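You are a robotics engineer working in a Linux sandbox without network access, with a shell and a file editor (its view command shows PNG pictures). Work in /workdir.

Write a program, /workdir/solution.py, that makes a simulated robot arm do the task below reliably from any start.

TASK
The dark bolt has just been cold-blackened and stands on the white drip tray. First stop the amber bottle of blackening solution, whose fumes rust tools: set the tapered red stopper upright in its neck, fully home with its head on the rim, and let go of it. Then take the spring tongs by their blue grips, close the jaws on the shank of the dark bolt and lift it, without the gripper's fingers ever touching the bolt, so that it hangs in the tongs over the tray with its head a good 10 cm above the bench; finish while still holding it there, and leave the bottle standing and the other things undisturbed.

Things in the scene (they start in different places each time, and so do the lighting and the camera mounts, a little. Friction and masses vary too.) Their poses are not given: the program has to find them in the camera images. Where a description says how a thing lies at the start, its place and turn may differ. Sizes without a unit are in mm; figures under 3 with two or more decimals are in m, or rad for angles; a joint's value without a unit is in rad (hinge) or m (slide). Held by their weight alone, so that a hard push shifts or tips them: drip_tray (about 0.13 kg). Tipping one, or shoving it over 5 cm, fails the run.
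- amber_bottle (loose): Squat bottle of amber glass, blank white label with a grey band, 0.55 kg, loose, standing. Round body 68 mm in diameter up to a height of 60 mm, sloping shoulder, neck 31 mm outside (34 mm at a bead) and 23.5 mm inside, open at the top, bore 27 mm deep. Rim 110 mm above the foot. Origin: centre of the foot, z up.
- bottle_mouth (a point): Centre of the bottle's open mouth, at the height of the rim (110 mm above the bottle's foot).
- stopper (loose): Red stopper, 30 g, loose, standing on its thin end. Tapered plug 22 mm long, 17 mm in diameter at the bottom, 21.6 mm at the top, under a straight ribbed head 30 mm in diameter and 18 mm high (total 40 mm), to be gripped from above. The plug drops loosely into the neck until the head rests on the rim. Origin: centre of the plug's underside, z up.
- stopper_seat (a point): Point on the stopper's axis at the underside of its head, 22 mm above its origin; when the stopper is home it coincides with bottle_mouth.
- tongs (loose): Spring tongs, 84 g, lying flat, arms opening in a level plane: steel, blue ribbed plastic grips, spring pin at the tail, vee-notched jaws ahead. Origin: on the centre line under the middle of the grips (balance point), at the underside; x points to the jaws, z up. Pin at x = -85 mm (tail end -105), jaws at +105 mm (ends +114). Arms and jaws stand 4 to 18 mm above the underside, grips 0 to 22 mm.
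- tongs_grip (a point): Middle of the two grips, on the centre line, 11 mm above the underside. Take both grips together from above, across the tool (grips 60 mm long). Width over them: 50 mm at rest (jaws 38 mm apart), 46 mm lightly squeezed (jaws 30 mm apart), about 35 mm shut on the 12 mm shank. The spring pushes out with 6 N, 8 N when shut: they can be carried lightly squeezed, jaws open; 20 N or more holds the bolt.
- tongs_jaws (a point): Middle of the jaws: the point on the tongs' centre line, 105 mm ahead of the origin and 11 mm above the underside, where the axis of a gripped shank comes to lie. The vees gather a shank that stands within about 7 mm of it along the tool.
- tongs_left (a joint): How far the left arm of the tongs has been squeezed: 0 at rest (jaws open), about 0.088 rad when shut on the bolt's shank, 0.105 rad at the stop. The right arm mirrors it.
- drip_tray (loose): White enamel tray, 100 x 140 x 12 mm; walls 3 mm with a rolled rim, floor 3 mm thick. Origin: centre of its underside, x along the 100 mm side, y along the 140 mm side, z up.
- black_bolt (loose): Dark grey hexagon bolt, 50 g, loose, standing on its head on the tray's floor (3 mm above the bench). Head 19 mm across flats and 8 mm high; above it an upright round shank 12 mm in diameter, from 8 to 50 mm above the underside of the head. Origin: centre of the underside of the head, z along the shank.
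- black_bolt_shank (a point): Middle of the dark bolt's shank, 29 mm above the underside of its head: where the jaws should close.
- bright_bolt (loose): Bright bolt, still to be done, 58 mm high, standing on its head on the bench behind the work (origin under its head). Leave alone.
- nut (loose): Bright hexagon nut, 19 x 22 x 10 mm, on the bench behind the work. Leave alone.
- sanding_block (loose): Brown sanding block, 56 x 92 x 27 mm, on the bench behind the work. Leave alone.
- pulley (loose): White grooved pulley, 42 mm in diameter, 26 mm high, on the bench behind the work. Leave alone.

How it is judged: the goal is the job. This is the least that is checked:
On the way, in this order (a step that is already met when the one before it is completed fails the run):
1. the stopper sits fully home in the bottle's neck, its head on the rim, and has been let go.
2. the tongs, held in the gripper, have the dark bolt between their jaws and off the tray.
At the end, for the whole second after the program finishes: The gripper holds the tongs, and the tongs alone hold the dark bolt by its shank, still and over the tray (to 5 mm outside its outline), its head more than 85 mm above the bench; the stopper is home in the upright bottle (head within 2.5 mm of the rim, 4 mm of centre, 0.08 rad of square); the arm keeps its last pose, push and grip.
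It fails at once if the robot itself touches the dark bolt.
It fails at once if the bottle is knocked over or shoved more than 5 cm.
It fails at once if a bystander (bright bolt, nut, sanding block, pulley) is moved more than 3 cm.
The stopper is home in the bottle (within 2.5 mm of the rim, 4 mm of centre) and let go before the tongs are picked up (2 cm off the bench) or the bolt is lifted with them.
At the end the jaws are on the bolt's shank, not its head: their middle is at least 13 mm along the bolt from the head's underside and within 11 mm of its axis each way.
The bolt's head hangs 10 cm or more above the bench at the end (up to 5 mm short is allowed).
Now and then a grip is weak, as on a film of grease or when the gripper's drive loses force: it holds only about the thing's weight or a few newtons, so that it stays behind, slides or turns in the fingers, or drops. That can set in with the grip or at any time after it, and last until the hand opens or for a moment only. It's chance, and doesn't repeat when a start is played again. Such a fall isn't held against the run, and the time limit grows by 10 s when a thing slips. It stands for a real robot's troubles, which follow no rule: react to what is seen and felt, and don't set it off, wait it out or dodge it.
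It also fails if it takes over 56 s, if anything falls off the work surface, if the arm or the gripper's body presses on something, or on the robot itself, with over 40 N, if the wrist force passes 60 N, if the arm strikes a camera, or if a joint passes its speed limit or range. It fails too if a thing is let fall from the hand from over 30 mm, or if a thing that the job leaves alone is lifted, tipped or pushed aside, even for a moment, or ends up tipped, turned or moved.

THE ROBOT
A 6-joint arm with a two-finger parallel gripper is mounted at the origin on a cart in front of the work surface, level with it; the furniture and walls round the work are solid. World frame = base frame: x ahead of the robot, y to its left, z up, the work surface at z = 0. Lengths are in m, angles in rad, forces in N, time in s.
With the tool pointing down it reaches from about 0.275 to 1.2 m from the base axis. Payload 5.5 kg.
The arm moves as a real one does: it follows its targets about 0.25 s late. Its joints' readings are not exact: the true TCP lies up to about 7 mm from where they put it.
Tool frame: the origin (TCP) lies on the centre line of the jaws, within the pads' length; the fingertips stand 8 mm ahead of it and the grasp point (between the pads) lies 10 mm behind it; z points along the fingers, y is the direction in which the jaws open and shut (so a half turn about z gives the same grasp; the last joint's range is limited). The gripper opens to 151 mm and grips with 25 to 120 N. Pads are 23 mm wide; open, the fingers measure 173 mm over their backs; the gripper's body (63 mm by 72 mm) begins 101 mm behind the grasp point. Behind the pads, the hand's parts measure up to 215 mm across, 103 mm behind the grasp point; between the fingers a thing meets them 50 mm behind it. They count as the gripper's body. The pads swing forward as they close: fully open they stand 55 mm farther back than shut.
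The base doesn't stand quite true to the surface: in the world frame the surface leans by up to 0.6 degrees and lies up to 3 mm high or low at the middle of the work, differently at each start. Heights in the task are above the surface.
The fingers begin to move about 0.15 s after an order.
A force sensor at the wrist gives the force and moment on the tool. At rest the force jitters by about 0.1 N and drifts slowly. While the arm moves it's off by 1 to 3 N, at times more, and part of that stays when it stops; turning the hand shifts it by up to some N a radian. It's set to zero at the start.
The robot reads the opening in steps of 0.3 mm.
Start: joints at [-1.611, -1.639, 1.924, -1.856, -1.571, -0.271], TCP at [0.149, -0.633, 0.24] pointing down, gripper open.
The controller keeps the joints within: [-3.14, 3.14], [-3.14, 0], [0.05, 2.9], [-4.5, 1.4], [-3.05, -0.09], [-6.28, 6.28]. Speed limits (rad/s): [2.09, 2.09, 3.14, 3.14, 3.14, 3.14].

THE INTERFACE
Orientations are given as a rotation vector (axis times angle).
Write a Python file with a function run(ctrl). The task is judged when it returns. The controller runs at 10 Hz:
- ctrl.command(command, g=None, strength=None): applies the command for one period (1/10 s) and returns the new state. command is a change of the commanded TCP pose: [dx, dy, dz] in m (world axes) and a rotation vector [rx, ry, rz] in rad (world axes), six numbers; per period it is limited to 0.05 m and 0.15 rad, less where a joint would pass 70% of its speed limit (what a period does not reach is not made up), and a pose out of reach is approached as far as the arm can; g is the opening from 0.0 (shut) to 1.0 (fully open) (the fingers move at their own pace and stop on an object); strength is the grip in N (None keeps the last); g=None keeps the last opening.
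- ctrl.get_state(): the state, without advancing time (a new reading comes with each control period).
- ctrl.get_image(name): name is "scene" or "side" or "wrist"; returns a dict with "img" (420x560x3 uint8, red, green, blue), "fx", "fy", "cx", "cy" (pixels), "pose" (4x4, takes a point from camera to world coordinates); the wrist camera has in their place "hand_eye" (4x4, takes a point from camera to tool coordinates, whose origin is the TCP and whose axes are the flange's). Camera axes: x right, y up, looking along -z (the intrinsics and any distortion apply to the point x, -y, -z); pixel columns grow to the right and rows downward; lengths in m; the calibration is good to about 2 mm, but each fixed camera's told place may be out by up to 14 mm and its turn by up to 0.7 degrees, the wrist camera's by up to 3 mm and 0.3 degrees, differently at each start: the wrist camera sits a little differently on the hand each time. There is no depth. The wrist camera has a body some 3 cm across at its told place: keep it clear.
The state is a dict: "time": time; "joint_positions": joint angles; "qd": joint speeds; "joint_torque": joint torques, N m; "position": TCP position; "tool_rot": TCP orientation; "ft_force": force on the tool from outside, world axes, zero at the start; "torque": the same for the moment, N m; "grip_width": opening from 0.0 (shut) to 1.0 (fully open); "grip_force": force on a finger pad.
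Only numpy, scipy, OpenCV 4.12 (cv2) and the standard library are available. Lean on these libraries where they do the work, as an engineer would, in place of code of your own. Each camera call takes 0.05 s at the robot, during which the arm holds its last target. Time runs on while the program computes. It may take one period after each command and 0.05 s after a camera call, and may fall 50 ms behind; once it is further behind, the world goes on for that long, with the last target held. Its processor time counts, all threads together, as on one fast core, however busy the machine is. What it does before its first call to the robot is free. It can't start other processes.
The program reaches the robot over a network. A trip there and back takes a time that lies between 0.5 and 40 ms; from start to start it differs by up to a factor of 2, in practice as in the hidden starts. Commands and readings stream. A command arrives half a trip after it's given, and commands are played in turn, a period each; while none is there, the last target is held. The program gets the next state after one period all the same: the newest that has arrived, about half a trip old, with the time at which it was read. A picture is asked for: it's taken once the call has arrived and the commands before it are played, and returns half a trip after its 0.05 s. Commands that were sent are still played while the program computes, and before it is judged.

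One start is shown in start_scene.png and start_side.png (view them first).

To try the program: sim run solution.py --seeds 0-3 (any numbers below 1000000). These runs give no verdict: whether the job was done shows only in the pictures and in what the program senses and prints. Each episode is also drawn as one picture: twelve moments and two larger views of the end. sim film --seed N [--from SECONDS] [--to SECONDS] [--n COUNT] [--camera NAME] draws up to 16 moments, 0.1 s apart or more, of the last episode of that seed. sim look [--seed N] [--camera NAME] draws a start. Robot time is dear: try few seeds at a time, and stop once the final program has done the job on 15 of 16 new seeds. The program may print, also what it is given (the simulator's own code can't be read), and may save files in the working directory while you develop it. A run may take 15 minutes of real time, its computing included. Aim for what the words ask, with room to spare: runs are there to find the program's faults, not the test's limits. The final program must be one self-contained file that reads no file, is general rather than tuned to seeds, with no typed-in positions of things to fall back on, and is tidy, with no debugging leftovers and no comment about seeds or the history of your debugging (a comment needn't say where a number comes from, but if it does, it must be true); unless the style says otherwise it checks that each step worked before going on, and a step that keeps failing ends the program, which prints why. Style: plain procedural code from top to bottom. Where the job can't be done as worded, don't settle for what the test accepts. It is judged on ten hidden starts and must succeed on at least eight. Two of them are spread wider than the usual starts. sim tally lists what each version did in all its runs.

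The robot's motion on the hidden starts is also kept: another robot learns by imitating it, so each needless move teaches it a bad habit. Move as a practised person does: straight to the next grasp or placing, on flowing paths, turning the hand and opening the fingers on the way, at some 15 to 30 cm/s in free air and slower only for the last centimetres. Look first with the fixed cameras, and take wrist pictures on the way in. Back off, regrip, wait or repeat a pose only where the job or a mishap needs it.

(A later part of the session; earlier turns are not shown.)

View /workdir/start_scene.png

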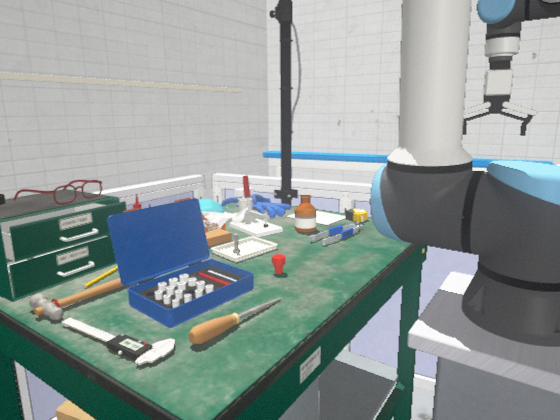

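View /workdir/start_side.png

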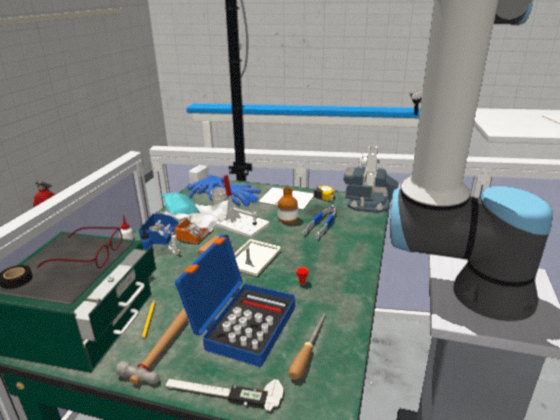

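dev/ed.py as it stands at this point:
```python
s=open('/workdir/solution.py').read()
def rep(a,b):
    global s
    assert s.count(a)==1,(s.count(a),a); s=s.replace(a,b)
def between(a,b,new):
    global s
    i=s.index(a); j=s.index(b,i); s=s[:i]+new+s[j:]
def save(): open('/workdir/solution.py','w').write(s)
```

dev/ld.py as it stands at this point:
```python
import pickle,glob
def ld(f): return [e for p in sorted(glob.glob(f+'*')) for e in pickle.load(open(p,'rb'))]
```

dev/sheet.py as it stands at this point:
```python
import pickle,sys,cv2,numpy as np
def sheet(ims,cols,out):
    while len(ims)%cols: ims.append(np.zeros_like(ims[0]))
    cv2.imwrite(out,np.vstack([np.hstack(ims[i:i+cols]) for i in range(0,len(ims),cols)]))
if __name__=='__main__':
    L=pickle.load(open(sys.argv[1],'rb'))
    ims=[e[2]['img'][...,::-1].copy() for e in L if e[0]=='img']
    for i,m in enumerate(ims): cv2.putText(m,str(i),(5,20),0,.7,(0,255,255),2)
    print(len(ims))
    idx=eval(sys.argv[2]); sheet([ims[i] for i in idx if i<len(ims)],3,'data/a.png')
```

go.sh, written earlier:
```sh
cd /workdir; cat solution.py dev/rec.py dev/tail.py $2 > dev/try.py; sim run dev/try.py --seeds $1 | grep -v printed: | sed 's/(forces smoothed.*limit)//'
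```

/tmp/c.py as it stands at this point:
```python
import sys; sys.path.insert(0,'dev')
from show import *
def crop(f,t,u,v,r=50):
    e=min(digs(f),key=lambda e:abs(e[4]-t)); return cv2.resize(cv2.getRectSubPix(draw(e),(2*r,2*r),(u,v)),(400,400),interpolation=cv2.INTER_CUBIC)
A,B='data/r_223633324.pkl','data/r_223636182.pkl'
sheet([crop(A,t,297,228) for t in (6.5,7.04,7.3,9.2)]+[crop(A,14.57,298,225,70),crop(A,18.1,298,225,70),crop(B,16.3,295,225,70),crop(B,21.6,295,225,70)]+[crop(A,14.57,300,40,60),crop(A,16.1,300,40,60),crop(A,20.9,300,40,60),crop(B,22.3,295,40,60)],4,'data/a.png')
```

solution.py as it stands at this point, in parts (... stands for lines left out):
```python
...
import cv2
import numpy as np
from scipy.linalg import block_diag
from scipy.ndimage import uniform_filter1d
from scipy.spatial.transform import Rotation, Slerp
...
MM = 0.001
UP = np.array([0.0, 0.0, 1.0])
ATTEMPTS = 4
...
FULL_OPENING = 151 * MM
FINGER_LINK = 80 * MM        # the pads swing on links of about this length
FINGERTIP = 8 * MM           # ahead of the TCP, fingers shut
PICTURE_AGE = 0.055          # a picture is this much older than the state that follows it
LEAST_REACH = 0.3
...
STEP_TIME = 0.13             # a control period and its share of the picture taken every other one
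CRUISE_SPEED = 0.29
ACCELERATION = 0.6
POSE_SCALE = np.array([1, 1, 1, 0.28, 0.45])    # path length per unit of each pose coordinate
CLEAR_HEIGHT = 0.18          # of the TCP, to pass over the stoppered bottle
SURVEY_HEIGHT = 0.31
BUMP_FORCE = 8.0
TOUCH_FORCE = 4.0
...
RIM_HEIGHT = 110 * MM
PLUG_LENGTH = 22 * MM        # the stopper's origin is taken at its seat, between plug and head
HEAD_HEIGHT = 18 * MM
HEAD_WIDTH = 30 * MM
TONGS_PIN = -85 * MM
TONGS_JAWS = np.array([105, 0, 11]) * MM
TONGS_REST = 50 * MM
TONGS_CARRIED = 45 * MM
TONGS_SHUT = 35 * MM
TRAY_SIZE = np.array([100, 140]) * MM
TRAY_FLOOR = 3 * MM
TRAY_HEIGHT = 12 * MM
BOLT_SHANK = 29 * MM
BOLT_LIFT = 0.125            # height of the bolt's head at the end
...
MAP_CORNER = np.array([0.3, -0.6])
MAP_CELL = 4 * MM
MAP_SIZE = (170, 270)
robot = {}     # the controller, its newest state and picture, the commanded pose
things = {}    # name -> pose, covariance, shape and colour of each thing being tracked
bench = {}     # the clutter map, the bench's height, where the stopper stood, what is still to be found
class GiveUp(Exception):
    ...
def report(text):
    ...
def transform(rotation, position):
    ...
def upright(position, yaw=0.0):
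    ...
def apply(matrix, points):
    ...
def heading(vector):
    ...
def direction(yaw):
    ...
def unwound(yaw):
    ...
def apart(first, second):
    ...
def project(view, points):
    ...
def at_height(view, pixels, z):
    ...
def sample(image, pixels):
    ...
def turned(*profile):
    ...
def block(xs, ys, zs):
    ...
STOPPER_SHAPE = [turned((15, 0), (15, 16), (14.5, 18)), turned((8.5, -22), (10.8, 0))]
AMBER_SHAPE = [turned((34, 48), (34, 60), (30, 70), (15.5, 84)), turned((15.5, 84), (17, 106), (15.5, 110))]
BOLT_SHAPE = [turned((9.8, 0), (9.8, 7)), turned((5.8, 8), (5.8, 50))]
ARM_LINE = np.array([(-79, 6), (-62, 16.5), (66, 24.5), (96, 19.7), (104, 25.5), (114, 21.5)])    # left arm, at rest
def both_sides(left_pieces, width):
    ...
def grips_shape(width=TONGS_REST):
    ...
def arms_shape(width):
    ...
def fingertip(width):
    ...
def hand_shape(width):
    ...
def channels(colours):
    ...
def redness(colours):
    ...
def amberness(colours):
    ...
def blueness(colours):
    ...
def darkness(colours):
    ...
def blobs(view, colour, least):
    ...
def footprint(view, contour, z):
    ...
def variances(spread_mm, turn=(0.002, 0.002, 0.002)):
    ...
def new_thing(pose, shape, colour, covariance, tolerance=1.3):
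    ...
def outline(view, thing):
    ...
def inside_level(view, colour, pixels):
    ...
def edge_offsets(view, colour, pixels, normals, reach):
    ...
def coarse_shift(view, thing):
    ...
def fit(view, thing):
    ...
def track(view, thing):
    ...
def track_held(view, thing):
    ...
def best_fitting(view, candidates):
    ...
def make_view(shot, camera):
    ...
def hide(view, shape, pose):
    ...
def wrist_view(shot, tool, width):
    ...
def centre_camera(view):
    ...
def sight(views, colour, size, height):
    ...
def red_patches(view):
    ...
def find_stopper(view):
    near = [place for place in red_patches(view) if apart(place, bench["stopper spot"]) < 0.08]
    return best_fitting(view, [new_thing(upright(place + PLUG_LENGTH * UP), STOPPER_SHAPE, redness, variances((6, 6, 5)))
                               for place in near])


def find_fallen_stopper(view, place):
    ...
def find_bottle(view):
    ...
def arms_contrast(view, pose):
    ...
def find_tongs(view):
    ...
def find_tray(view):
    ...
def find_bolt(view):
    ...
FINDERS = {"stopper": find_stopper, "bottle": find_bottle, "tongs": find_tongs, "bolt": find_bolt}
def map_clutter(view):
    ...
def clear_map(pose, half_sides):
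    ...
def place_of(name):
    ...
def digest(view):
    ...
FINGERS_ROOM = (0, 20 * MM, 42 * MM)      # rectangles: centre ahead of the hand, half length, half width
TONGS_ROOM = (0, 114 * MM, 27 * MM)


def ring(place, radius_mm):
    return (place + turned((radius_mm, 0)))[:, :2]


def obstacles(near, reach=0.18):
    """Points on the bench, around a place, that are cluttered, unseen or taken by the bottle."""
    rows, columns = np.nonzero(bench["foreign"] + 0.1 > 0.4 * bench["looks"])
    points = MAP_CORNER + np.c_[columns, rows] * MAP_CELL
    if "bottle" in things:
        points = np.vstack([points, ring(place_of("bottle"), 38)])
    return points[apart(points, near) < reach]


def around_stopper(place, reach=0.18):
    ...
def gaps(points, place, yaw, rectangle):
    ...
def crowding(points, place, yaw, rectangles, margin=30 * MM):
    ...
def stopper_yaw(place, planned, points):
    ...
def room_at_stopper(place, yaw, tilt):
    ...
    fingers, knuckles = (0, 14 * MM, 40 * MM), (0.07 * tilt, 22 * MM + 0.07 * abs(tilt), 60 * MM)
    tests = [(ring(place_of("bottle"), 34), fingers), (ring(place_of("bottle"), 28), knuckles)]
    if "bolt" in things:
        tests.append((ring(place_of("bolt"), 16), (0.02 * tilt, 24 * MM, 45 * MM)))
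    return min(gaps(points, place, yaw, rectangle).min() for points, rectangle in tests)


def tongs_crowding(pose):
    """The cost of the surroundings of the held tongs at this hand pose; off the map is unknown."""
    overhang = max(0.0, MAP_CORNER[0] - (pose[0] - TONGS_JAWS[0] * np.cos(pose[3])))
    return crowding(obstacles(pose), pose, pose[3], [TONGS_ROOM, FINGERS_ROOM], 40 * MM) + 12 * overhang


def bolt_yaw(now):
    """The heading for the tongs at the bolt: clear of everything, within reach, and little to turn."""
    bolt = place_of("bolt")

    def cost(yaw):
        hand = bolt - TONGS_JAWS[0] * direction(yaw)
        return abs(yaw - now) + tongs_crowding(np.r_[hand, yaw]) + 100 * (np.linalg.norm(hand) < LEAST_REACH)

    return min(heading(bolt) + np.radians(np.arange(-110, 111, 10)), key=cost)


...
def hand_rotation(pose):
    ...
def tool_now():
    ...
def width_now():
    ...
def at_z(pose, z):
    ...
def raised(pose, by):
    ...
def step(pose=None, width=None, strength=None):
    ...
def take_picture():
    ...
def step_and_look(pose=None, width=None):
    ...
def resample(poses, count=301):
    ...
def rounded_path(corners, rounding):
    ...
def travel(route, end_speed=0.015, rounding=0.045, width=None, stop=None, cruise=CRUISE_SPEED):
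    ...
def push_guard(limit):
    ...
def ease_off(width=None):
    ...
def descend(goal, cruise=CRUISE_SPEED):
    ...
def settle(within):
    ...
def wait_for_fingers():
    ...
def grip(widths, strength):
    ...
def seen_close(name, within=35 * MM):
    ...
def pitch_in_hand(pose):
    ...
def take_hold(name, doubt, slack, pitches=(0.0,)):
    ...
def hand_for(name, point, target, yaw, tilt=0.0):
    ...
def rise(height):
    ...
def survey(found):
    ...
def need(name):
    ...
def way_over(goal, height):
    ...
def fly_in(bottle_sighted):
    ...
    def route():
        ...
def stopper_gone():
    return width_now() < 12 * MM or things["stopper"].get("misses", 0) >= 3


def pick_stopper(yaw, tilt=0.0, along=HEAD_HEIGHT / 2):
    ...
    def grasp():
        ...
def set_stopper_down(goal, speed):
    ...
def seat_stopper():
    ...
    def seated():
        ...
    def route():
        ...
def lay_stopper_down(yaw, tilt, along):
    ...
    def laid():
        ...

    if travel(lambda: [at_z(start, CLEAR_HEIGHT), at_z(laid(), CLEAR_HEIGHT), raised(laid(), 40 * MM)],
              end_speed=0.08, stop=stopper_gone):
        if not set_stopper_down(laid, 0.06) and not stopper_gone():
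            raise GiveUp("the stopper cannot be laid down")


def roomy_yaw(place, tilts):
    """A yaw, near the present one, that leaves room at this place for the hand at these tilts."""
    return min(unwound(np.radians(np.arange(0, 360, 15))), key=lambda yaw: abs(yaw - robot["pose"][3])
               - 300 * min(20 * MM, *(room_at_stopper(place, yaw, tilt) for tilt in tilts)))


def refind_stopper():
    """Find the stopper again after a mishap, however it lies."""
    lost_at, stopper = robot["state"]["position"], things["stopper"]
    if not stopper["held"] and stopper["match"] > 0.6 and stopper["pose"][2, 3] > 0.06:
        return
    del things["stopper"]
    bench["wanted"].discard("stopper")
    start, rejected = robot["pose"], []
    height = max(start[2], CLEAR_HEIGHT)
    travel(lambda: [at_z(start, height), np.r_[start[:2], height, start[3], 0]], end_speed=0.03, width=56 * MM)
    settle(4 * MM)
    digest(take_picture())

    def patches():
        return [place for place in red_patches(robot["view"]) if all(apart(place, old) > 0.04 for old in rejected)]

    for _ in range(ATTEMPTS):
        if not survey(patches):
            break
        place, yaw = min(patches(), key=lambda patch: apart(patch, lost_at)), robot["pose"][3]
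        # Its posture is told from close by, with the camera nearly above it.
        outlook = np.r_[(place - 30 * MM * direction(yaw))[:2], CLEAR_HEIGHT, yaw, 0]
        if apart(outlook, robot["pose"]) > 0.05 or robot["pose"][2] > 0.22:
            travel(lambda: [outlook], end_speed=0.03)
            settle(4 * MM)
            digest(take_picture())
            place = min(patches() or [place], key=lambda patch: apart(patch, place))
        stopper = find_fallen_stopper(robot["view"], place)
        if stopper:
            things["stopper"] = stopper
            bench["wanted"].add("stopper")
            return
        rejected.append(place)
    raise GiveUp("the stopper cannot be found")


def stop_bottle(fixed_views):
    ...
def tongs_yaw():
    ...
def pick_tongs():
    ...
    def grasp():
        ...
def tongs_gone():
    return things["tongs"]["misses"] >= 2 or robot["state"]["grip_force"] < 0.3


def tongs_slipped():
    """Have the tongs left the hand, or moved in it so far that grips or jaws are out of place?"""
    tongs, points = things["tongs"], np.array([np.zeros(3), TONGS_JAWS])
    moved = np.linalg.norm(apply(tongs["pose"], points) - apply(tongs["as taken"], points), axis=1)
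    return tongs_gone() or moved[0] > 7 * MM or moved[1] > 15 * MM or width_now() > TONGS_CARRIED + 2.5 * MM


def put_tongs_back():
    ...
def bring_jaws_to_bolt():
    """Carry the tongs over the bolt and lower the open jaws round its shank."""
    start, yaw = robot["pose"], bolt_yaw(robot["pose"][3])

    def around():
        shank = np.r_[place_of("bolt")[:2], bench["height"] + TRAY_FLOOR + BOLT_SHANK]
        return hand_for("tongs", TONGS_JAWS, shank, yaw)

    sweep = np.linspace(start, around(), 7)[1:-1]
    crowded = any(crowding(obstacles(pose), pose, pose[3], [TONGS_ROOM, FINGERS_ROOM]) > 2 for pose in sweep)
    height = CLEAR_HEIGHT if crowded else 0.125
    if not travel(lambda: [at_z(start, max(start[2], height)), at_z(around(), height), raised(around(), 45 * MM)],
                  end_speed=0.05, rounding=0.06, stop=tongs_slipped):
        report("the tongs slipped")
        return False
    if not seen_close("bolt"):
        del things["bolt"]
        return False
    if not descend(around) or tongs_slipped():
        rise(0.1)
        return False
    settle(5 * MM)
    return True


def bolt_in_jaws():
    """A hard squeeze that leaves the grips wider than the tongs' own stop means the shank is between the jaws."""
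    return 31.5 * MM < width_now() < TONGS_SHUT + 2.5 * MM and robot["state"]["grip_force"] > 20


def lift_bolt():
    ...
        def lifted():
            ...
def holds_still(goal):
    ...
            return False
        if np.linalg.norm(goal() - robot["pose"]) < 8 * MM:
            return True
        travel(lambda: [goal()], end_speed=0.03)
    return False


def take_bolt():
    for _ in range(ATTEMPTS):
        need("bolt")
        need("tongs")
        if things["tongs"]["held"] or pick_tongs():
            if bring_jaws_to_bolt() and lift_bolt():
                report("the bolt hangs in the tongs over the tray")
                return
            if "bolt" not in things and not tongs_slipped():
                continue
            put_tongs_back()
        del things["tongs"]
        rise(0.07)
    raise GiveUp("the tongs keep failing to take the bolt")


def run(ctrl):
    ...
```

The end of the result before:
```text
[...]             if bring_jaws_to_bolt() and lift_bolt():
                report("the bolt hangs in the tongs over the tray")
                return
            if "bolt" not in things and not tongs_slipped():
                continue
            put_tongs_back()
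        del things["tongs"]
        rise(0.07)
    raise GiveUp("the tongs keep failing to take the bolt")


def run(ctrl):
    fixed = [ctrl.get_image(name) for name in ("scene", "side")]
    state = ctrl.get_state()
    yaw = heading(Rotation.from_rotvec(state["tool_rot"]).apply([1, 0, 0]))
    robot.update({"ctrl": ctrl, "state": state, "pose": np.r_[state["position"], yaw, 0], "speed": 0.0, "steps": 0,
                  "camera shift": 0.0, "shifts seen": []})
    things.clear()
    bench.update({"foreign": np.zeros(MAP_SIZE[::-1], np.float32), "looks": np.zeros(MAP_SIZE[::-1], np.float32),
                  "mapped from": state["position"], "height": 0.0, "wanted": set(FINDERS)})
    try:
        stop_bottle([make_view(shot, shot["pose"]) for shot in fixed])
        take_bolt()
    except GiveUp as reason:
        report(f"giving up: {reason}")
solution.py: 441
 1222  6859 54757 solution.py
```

```bash
cd /workdir/dev;  python3 - <<'E'
from ed import *
import ed
rep('''    return width_now() < 12 * MM or things["stopper"].get("misses", 0) >= 3''','''    return width_now() < 12 * MM''')
rep('''    return things["tongs"]["misses"] >= 2 or robot["state"]["grip_force"] < 0.3''','''    return robot["state"]["grip_force"] < 0.3''')
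rep('''    return tongs_gone() or moved[0] > 7 * MM or moved[1] > 15 * MM or width_now() > TONGS_CARRIED + 2.5 * MM''','''    sprung_open = width_now() > TONGS_CARRIED + 2.5 * MM
    return tongs_gone() or sprung_open or tongs["misses"] >= 2 or moved[0] > 7 * MM or moved[1] > 15 * MM''')
between('def bolt_in_jaws','def take_bolt','''def bolt_lost():
    """The shank is between the jaws if a hard squeeze leaves the grips wider than the tongs' own stop does."""
    shut_on_shank = 31.5 * MM < width_now() < TONGS_SHUT + 2.5 * MM and robot["state"]["grip_force"] > 20
    return not shut_on_shank or tongs_slipped()


def lift_bolt():
    """Shut the jaws and lift the bolt straight up over the tray. If that fails, stand it down again."""
    grip(np.array([42, 39, 37, 35, 33, 25]) * MM, 40)
    down, target = robot["pose"], np.r_[place_of("bolt")[:2], bench["height"] + BOLT_LIFT]
    if not bolt_lost():
        bench["wanted"].discard("bolt")
        up = hand_for("tongs", TONGS_JAWS - BOLT_SHANK * UP, target, down[3])
        if travel(lambda: [at_z(down, up[2])], end_speed=0.03, cruise=0.18, stop=bolt_lost):
            settle(2 * MM)
            digest(take_picture())
            if not bolt_lost():
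                return True
        bench["wanted"].add("bolt")
        if width_now() < TONGS_SHUT + 5 * MM and not tongs_gone():
            touched = push_guard(TOUCH_FORCE)
            travel(lambda: [down], cruise=0.1, stop=lambda: touched() or tongs_gone())
            settle(2 * MM)
    report("the jaws do not hold the bolt firmly")
    grip([40 * MM, TONGS_CARRIED], 40)
    rise(0.1)
    return False


''')
between('def obstacles','def gaps','''def clutter(near):
    """Points on the bench, around a place, that are cluttered or unseen."""
    rows, columns = np.nonzero(bench["foreign"] + 0.1 > 0.4 * bench["looks"])
    points = MAP_CORNER + np.c_[columns, rows] * MAP_CELL
    return points[apart(points, near) < 0.18]


def around_stopper(place):
    """Points that the fingers should keep away from when they take the stopper at this place."""
    points = clutter(place)
    rings = [ring(place_of(name), radius) for name, radius in (("bottle", 38), ("bolt", 20)) if name in things]
    return np.vstack([points[apart(points, place) > 35 * MM], *rings])


''')
between('def tongs_crowding','def bolt_yaw','''def roomy_yaw(place, tilts):
    """A yaw, near the present one, that leaves room at this place for the hand at these tilts."""
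    def cost(yaw):
        return abs(yaw - robot["pose"][3]) - 300 * min(20 * MM, *(room_at_stopper(place, yaw, tilt) for tilt in tilts))

    return min(unwound(np.radians(np.arange(0, 360, 15))), key=cost)


def tongs_crowding(pose):
    """The cost of what surrounds the held tongs at this hand pose, the bottle above all."""
    room = [TONGS_ROOM, FINGERS_ROOM]
    return (crowding(clutter(pose), pose, pose[3], room, 35 * MM)
            + 4 * crowding(ring(place_of("bottle"), 38), pose, pose[3], room, 25 * MM))


''')
rep('''        return abs(yaw - now) + tongs_crowding(np.r_[hand, yaw]) + 100 * (np.linalg.norm(hand) < LEAST_REACH)''','''        off_map = max(0.0, MAP_CORNER[0] - (hand[0] - TONGS_JAWS[0] * np.cos(yaw)))
        too_near = np.linalg.norm(hand) < LEAST_REACH
        return abs(yaw - now) + tongs_crowding(np.r_[hand, yaw]) + 12 * off_map + 100 * too_near''')
i=ed.s.rindex('def roomy_yaw'); j=ed.s.index('def refind_stopper'); ed.s=ed.s[:i]+ed.s[j:]
rep('''    sweep = np.linspace(start, around(), 7)[1:-1]
    crowded = any(crowding(obstacles(pose), pose, pose[3], [TONGS_ROOM, FINGERS_ROOM]) > 2 for pose in sweep)
''','''    crowded = any(tongs_crowding(pose) > 2 for pose in np.linspace(start, around(), 9)[1:-1])
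''')
rep('''    return best_fitting(view, [new_thing(upright(place + PLUG_LENGTH * UP), STOPPER_SHAPE, redness, variances((6, 6, 5)))
                               for place in near])''','''    poses = [upright(place + PLUG_LENGTH * UP) for place in near]
    return best_fitting(view, [new_thing(pose, STOPPER_SHAPE, redness, variances((6, 6, 5))) for pose in poses])''')
save()
E
cd ..; cat > dev/maps.py <<'E'
import sys,glob; sys.path.insert(0,'dev'); sys.path.insert(0,'.')
from ld import ld
from solution import *
from sheet import sheet
ims=[]
for f in sys.argv[1:]:
    L=ld(f); bench.update(L[-1][1]); D=[e for e in L if e[0]=='dig']; things.update(D[-1][3])
    if 'bolt' not in things or 'taken at' not in things.get('tongs',{}): continue
    p=np.clip((bench['foreign']+.1)/(bench['looks']+1e-3),0,1); im=cv2.cvtColor((p*160).astype('B'),cv2.COLOR_GRAY2BGR); im[p>.4]=255; im=cv2.resize(im,None,fx=2,fy=2,interpolation=0)
    px=lambda q:((q[...,:2]-MAP_CORNER)/MAP_CELL*2).astype(np.int32)
    cv2.circle(im,tuple(px(place_of('bottle'))),17,(0,140,255),2); cv2.circle(im,tuple(px(place_of('bolt'))),5,(0,0,255),-1)
    t=things['tongs']['taken at']; y=bolt_yaw(t[3])
    for pos,yaw,c in ((t[:3],t[3],(255,100,0)),(place_of('bolt')-.105*direction(y),y,(0,255,0))):
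        for _,a,b in (TONGS_ROOM,FINGERS_ROOM): cv2.polylines(im,[px(apply(upright(pos,yaw),np.array([[-a,-b,0],[a,-b,0],[a,b,0],[-a,b,0]])))],True,c)
    ims.append(im)
sheet(ims,5,'data/a.png')
E
python3 dev/maps.py data/r_224[3-8]*.pkl data/r_225908776.pkl
```

View /workdir/data/a.png

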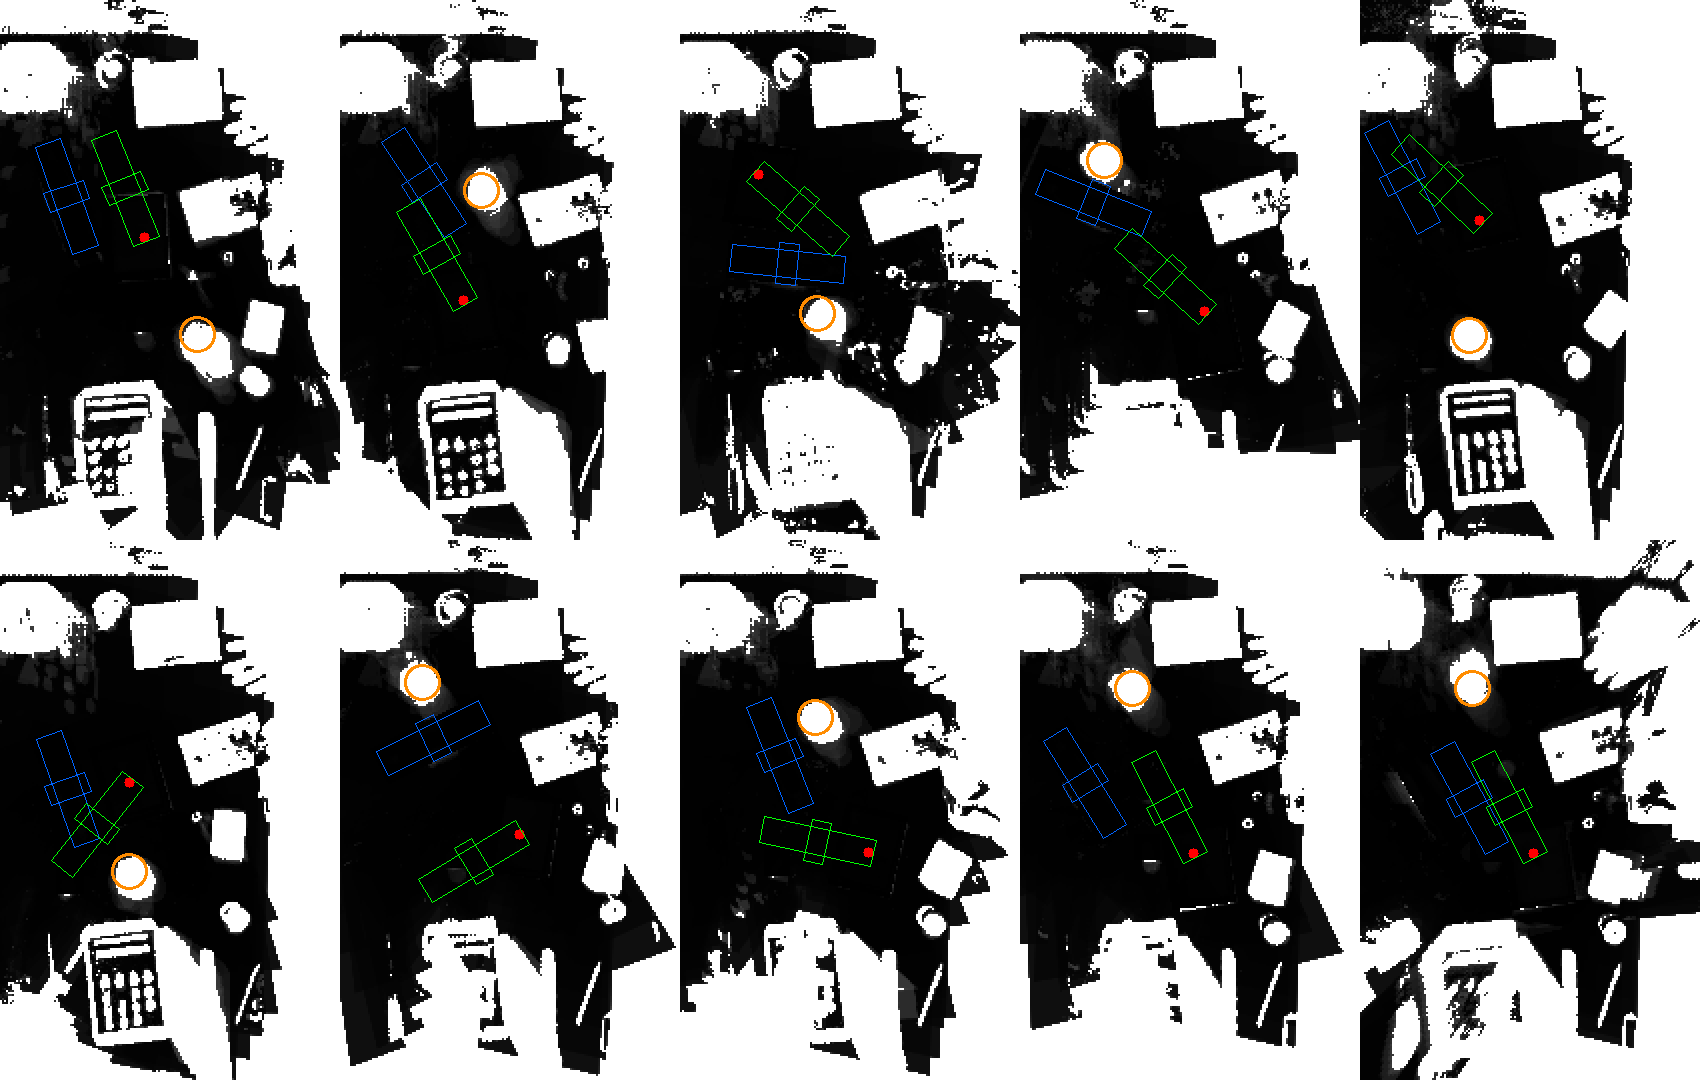

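```bash
cd /workdir; (echo "ZTRIG=0.0"; cat dev/inj_tongs.py) > /tmp/i.py; bash dev/go.sh 18 /tmp/i.py
cat > /tmp/i.py <<'E'

_fb=FINDERS['bolt']; FINDERS['bolt']=lambda v: _fb(v) if 'stopper' not in bench['wanted'] and 'stopper' not in things else None
_cmd=Rec.command; _F={'n':0}
def _c(s,cmd,g=None,strength=None):
    if things.get('tongs',{}).get('held') and g is not None and g<38/151 and _F['n']==0:
        if g<26/151: _F['n']=1; print('INJECT')
        g=38/151
    return _cmd(s,cmd,g,strength)
Rec.command=_c
E
bash dev/go.sh 16 /tmp/i.py
cat > /tmp/i.py <<'E'

_fb=FINDERS['bottle']; FINDERS['bottle']=lambda v: _fb(v) if robot['state']['time']>4.6 else None
E
sed 's/>0.10:/>0.0:/' dev/inj_stopper.py >> /tmp/i.py; bash dev/go.sh 15 /tmp/i.py; python3 dev/maps.py $(ls -t data/r_*.pkl | head -3)
```

View /workdir/data/a.png

```text
seed 18: ran (22.92 s, 0.05 s of it while the program computed)
  peaks : {'wrist_N': 22.79, 'joint_speed': 0.41}
       5.5 pick_stopper True w=28.2 gf=24.7 F[-2.2 -0.8  7.8] p[541.6  89.4  36.3] yaw -1.34 bolt[705.7  27.4   5.9] a m1.00 stopH[0.1 0.  9.3] a[ 0. -0. -1.] m0.93
       9.8 set_stopper_down True w=50.0 gf=0.0 F[-0.1 -0.   0.4] p[ 596.3 -279.2  124.5] yaw -0.34 bott[ 596.4 -279.3    6.6] a m1.00 tong[511.6 -93.    5. ] a m0.99
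      9.9 s: the stopper is home
       13.3 pick_tongs True w=45.3 gf=7.8 F[-2.   0.2 15.1] p[512.6 -96.   17.5] yaw 0.71 tongH[-0.3 -0.  11. ] a-0.0 m0.97
    INJECT
     13.6 s: the tongs slipped
       13.6 bring_jaws_to_bolt False w=53.9 gf=0.0 F[ 0.8 -0.4 -0.6] p[511.7 -95.5  21.8] yaw 0.71 tongH[-0.8  0.  11.1] a-0.0 m0.96
     14.5 s: looking for the tongs
       17.0 pick_tongs True w=45.3 gf=7.8 F[-2.4  0.1 15.7] p[517.2 -93.8  17. ] yaw 0.71 tongH[ 0.4 -0.  10.9] a-0.0 m0.97
       19.2 bring_jaws_to_bolt True w=45.3 gf=6.1 F[ 0.5 -0.3 -1.8] p[624.1 -46.4  42.8] yaw 0.74 bolt[701.2  24.6   7.5] a m0.84 tongH[ 0.1  0.2 11.7] a-0.0 m0.96
       21.6 lift_bolt True w=33.0 gf=42.5 F[ 0.1 -0.7 -1. ] p[624.2 -46.9 159.3] yaw 0.74 tongH[-0.1 -0.1 11.3] a0.0 m0.97
     21.6 s: the bolt hangs in the tongs over the tray
    saved /workdir/data/r_226183157.pkl
seed 18 drawn, picture: /workdir/pics/film_28_18.png
1 run
seed 16: ran (28.87 s, 0.09 s of it while the program computed)
  peaks : {'wrist_N': 16.35, 'joint_speed': 0.4}
       5.9 pick_stopper True w=28.2 gf=24.6 F[-3.8 -1.1 11.2] p[346.8 248.9  33.8] yaw -1.34 stopH[0.3 0.  9.2] a[ 0. -0. -1.] m0.89
       10.5 set_stopper_down True w=50.0 gf=0.0 F[ 0.1  0.2 -0.1] p[ 548.2 -262.5  124.6] yaw -0.34 tong[ 456.4 -220.     6.2] a m1.00 bott[ 548.6 -263.     6.6] a m1.00
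     10.6 s: the stopper is home
     10.6 s: looking for the bolt
       14.5 pick_tongs True w=45.3 gf=7.7 F[-1.4  2.2 15.1] p[ 459.6 -222.9   22.7] yaw 0.81 tongH[ 0.1 -0.  14.1] a-0.0 m0.97
       16.9 bring_jaws_to_bolt True w=45.3 gf=6.1 F[ 0.1 -0.3 -0.3] p[ 447.8 -111.9   45.4] yaw 0.81 tongH[-0.3  0.1 15.4] a0.0 m0.96 bolt[520.1 -36.5   7.4] a m0.97
    INJECT
     17.7 s: the jaws do not hold the bolt firmly
       18.5 lift_bolt False w=45.0 gf=6.1 F[-0.6  0.4 -1.1] p[ 447.7 -112.1   58.7] yaw 0.81 tongH[-0.3  0.1 15.3] a0.0 m0.95 bolt[520.  -36.5   7.8] a m0.85
       22.8 pick_tongs True w=45.3 gf=7.7 F[-1.5  2.1 15.7] p[ 460.3 -222.1   22.9] yaw 0.81 tongH[-0.  -0.  14.2] a0.0 m0.96
       25.1 bring_jaws_to_bolt True w=45.3 gf=6.0 F[-0.   0.6 -0.7] p[ 447.1 -111.2   47.4] yaw 0.80 bolt[520.  -36.5   8.5] a m1.00 tongH[-0.7  0.1 15.5] a0.0 m0.96
       27.5 lift_bolt True w=32.4 gf=41.8 F[ 0.2  0.3 -1.7] p[ 447.1 -111.2  164.4] yaw 0.80 tongH[-0.8  0.  15.2] a0.0 m0.91
     27.5 s: the bolt hangs in the tongs over the tray
    saved /workdir/data/r_226278727.pkl
seed 16 drawn, picture: /workdir/pics/film_29_16.png
1 run
seed 15: ran (25.13 s, 0.15 s of it while the program computed)
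  peaks : {'wrist_N': 18.41, 'joint_speed': 0.27}
      3.7 s: looking for the bottle
       7.3 pick_stopper True w=27.9 gf=24.6 F[-3.  -0.2 10.6] p[478.7  96.2  38.3] yaw -1.34 stopH[-0.   0.  10.6] a[ 0. -0. -1.] m0.95
    INJECT
      8.0 s: the stopper slipped out of the fingers
       9.9 refind_stopper None w=55.9 gf=0.0 F[-0.2  0.   0.3] p[471.1 128.8 180. ] yaw -1.38 bott[699.  106.3   4.4] a m1.00 stop[477.5  97.8  26.3] a[ 0. -0.  1.] m1.00
       12.0 pick_stopper True w=27.9 gf=24.6 F[-2.8  0.1  9.9] p[478.5  96.7  36.7] yaw -1.38 stopH[-0.1  0.  10.1] a[ 0. -0. -1.] m0.96
       15.6 set_stopper_down True w=50.0 gf=0.0 F[-0.2 -0.   0.6] p[695.9 106.7 126.2] yaw -1.55 bott[696.1 106.5   5.2] a m1.00
     15.6 s: the stopper is home
       19.0 pick_tongs True w=45.3 gf=7.2 F[-2.4  1.5 15.7] p[476.2 -77.4  14.2] yaw -1.73 tongH[-0.3  0.  11.1] a-0.0 m0.97 bolt[ 580.8 -131.9    0. ] a m1.00
       21.4 bring_jaws_to_bolt True w=45.3 gf=5.9 F[ 0.1 -0.1 -0.5] p[582.7 -27.8  41.2] yaw -1.62 tongH[-0.9 -0.2 12.5] a-0.0 m0.96 bolt[ 577.8 -132.3    0.1] a m0.73
       23.7 lift_bolt True w=32.7 gf=42.0 F[-0.1 -0.2 -0.7] p[582.3 -28.1 157.5] yaw -1.62 tongH[-1.  -0.2 12.2] a0.0 m0.91
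     23.7 s: the bolt hangs in the tongs over the tray
    saved /workdir/data/r_226404529.pkl
seed 15 drawn, picture: /workdir/pics/film_30_15.png
1 run
```

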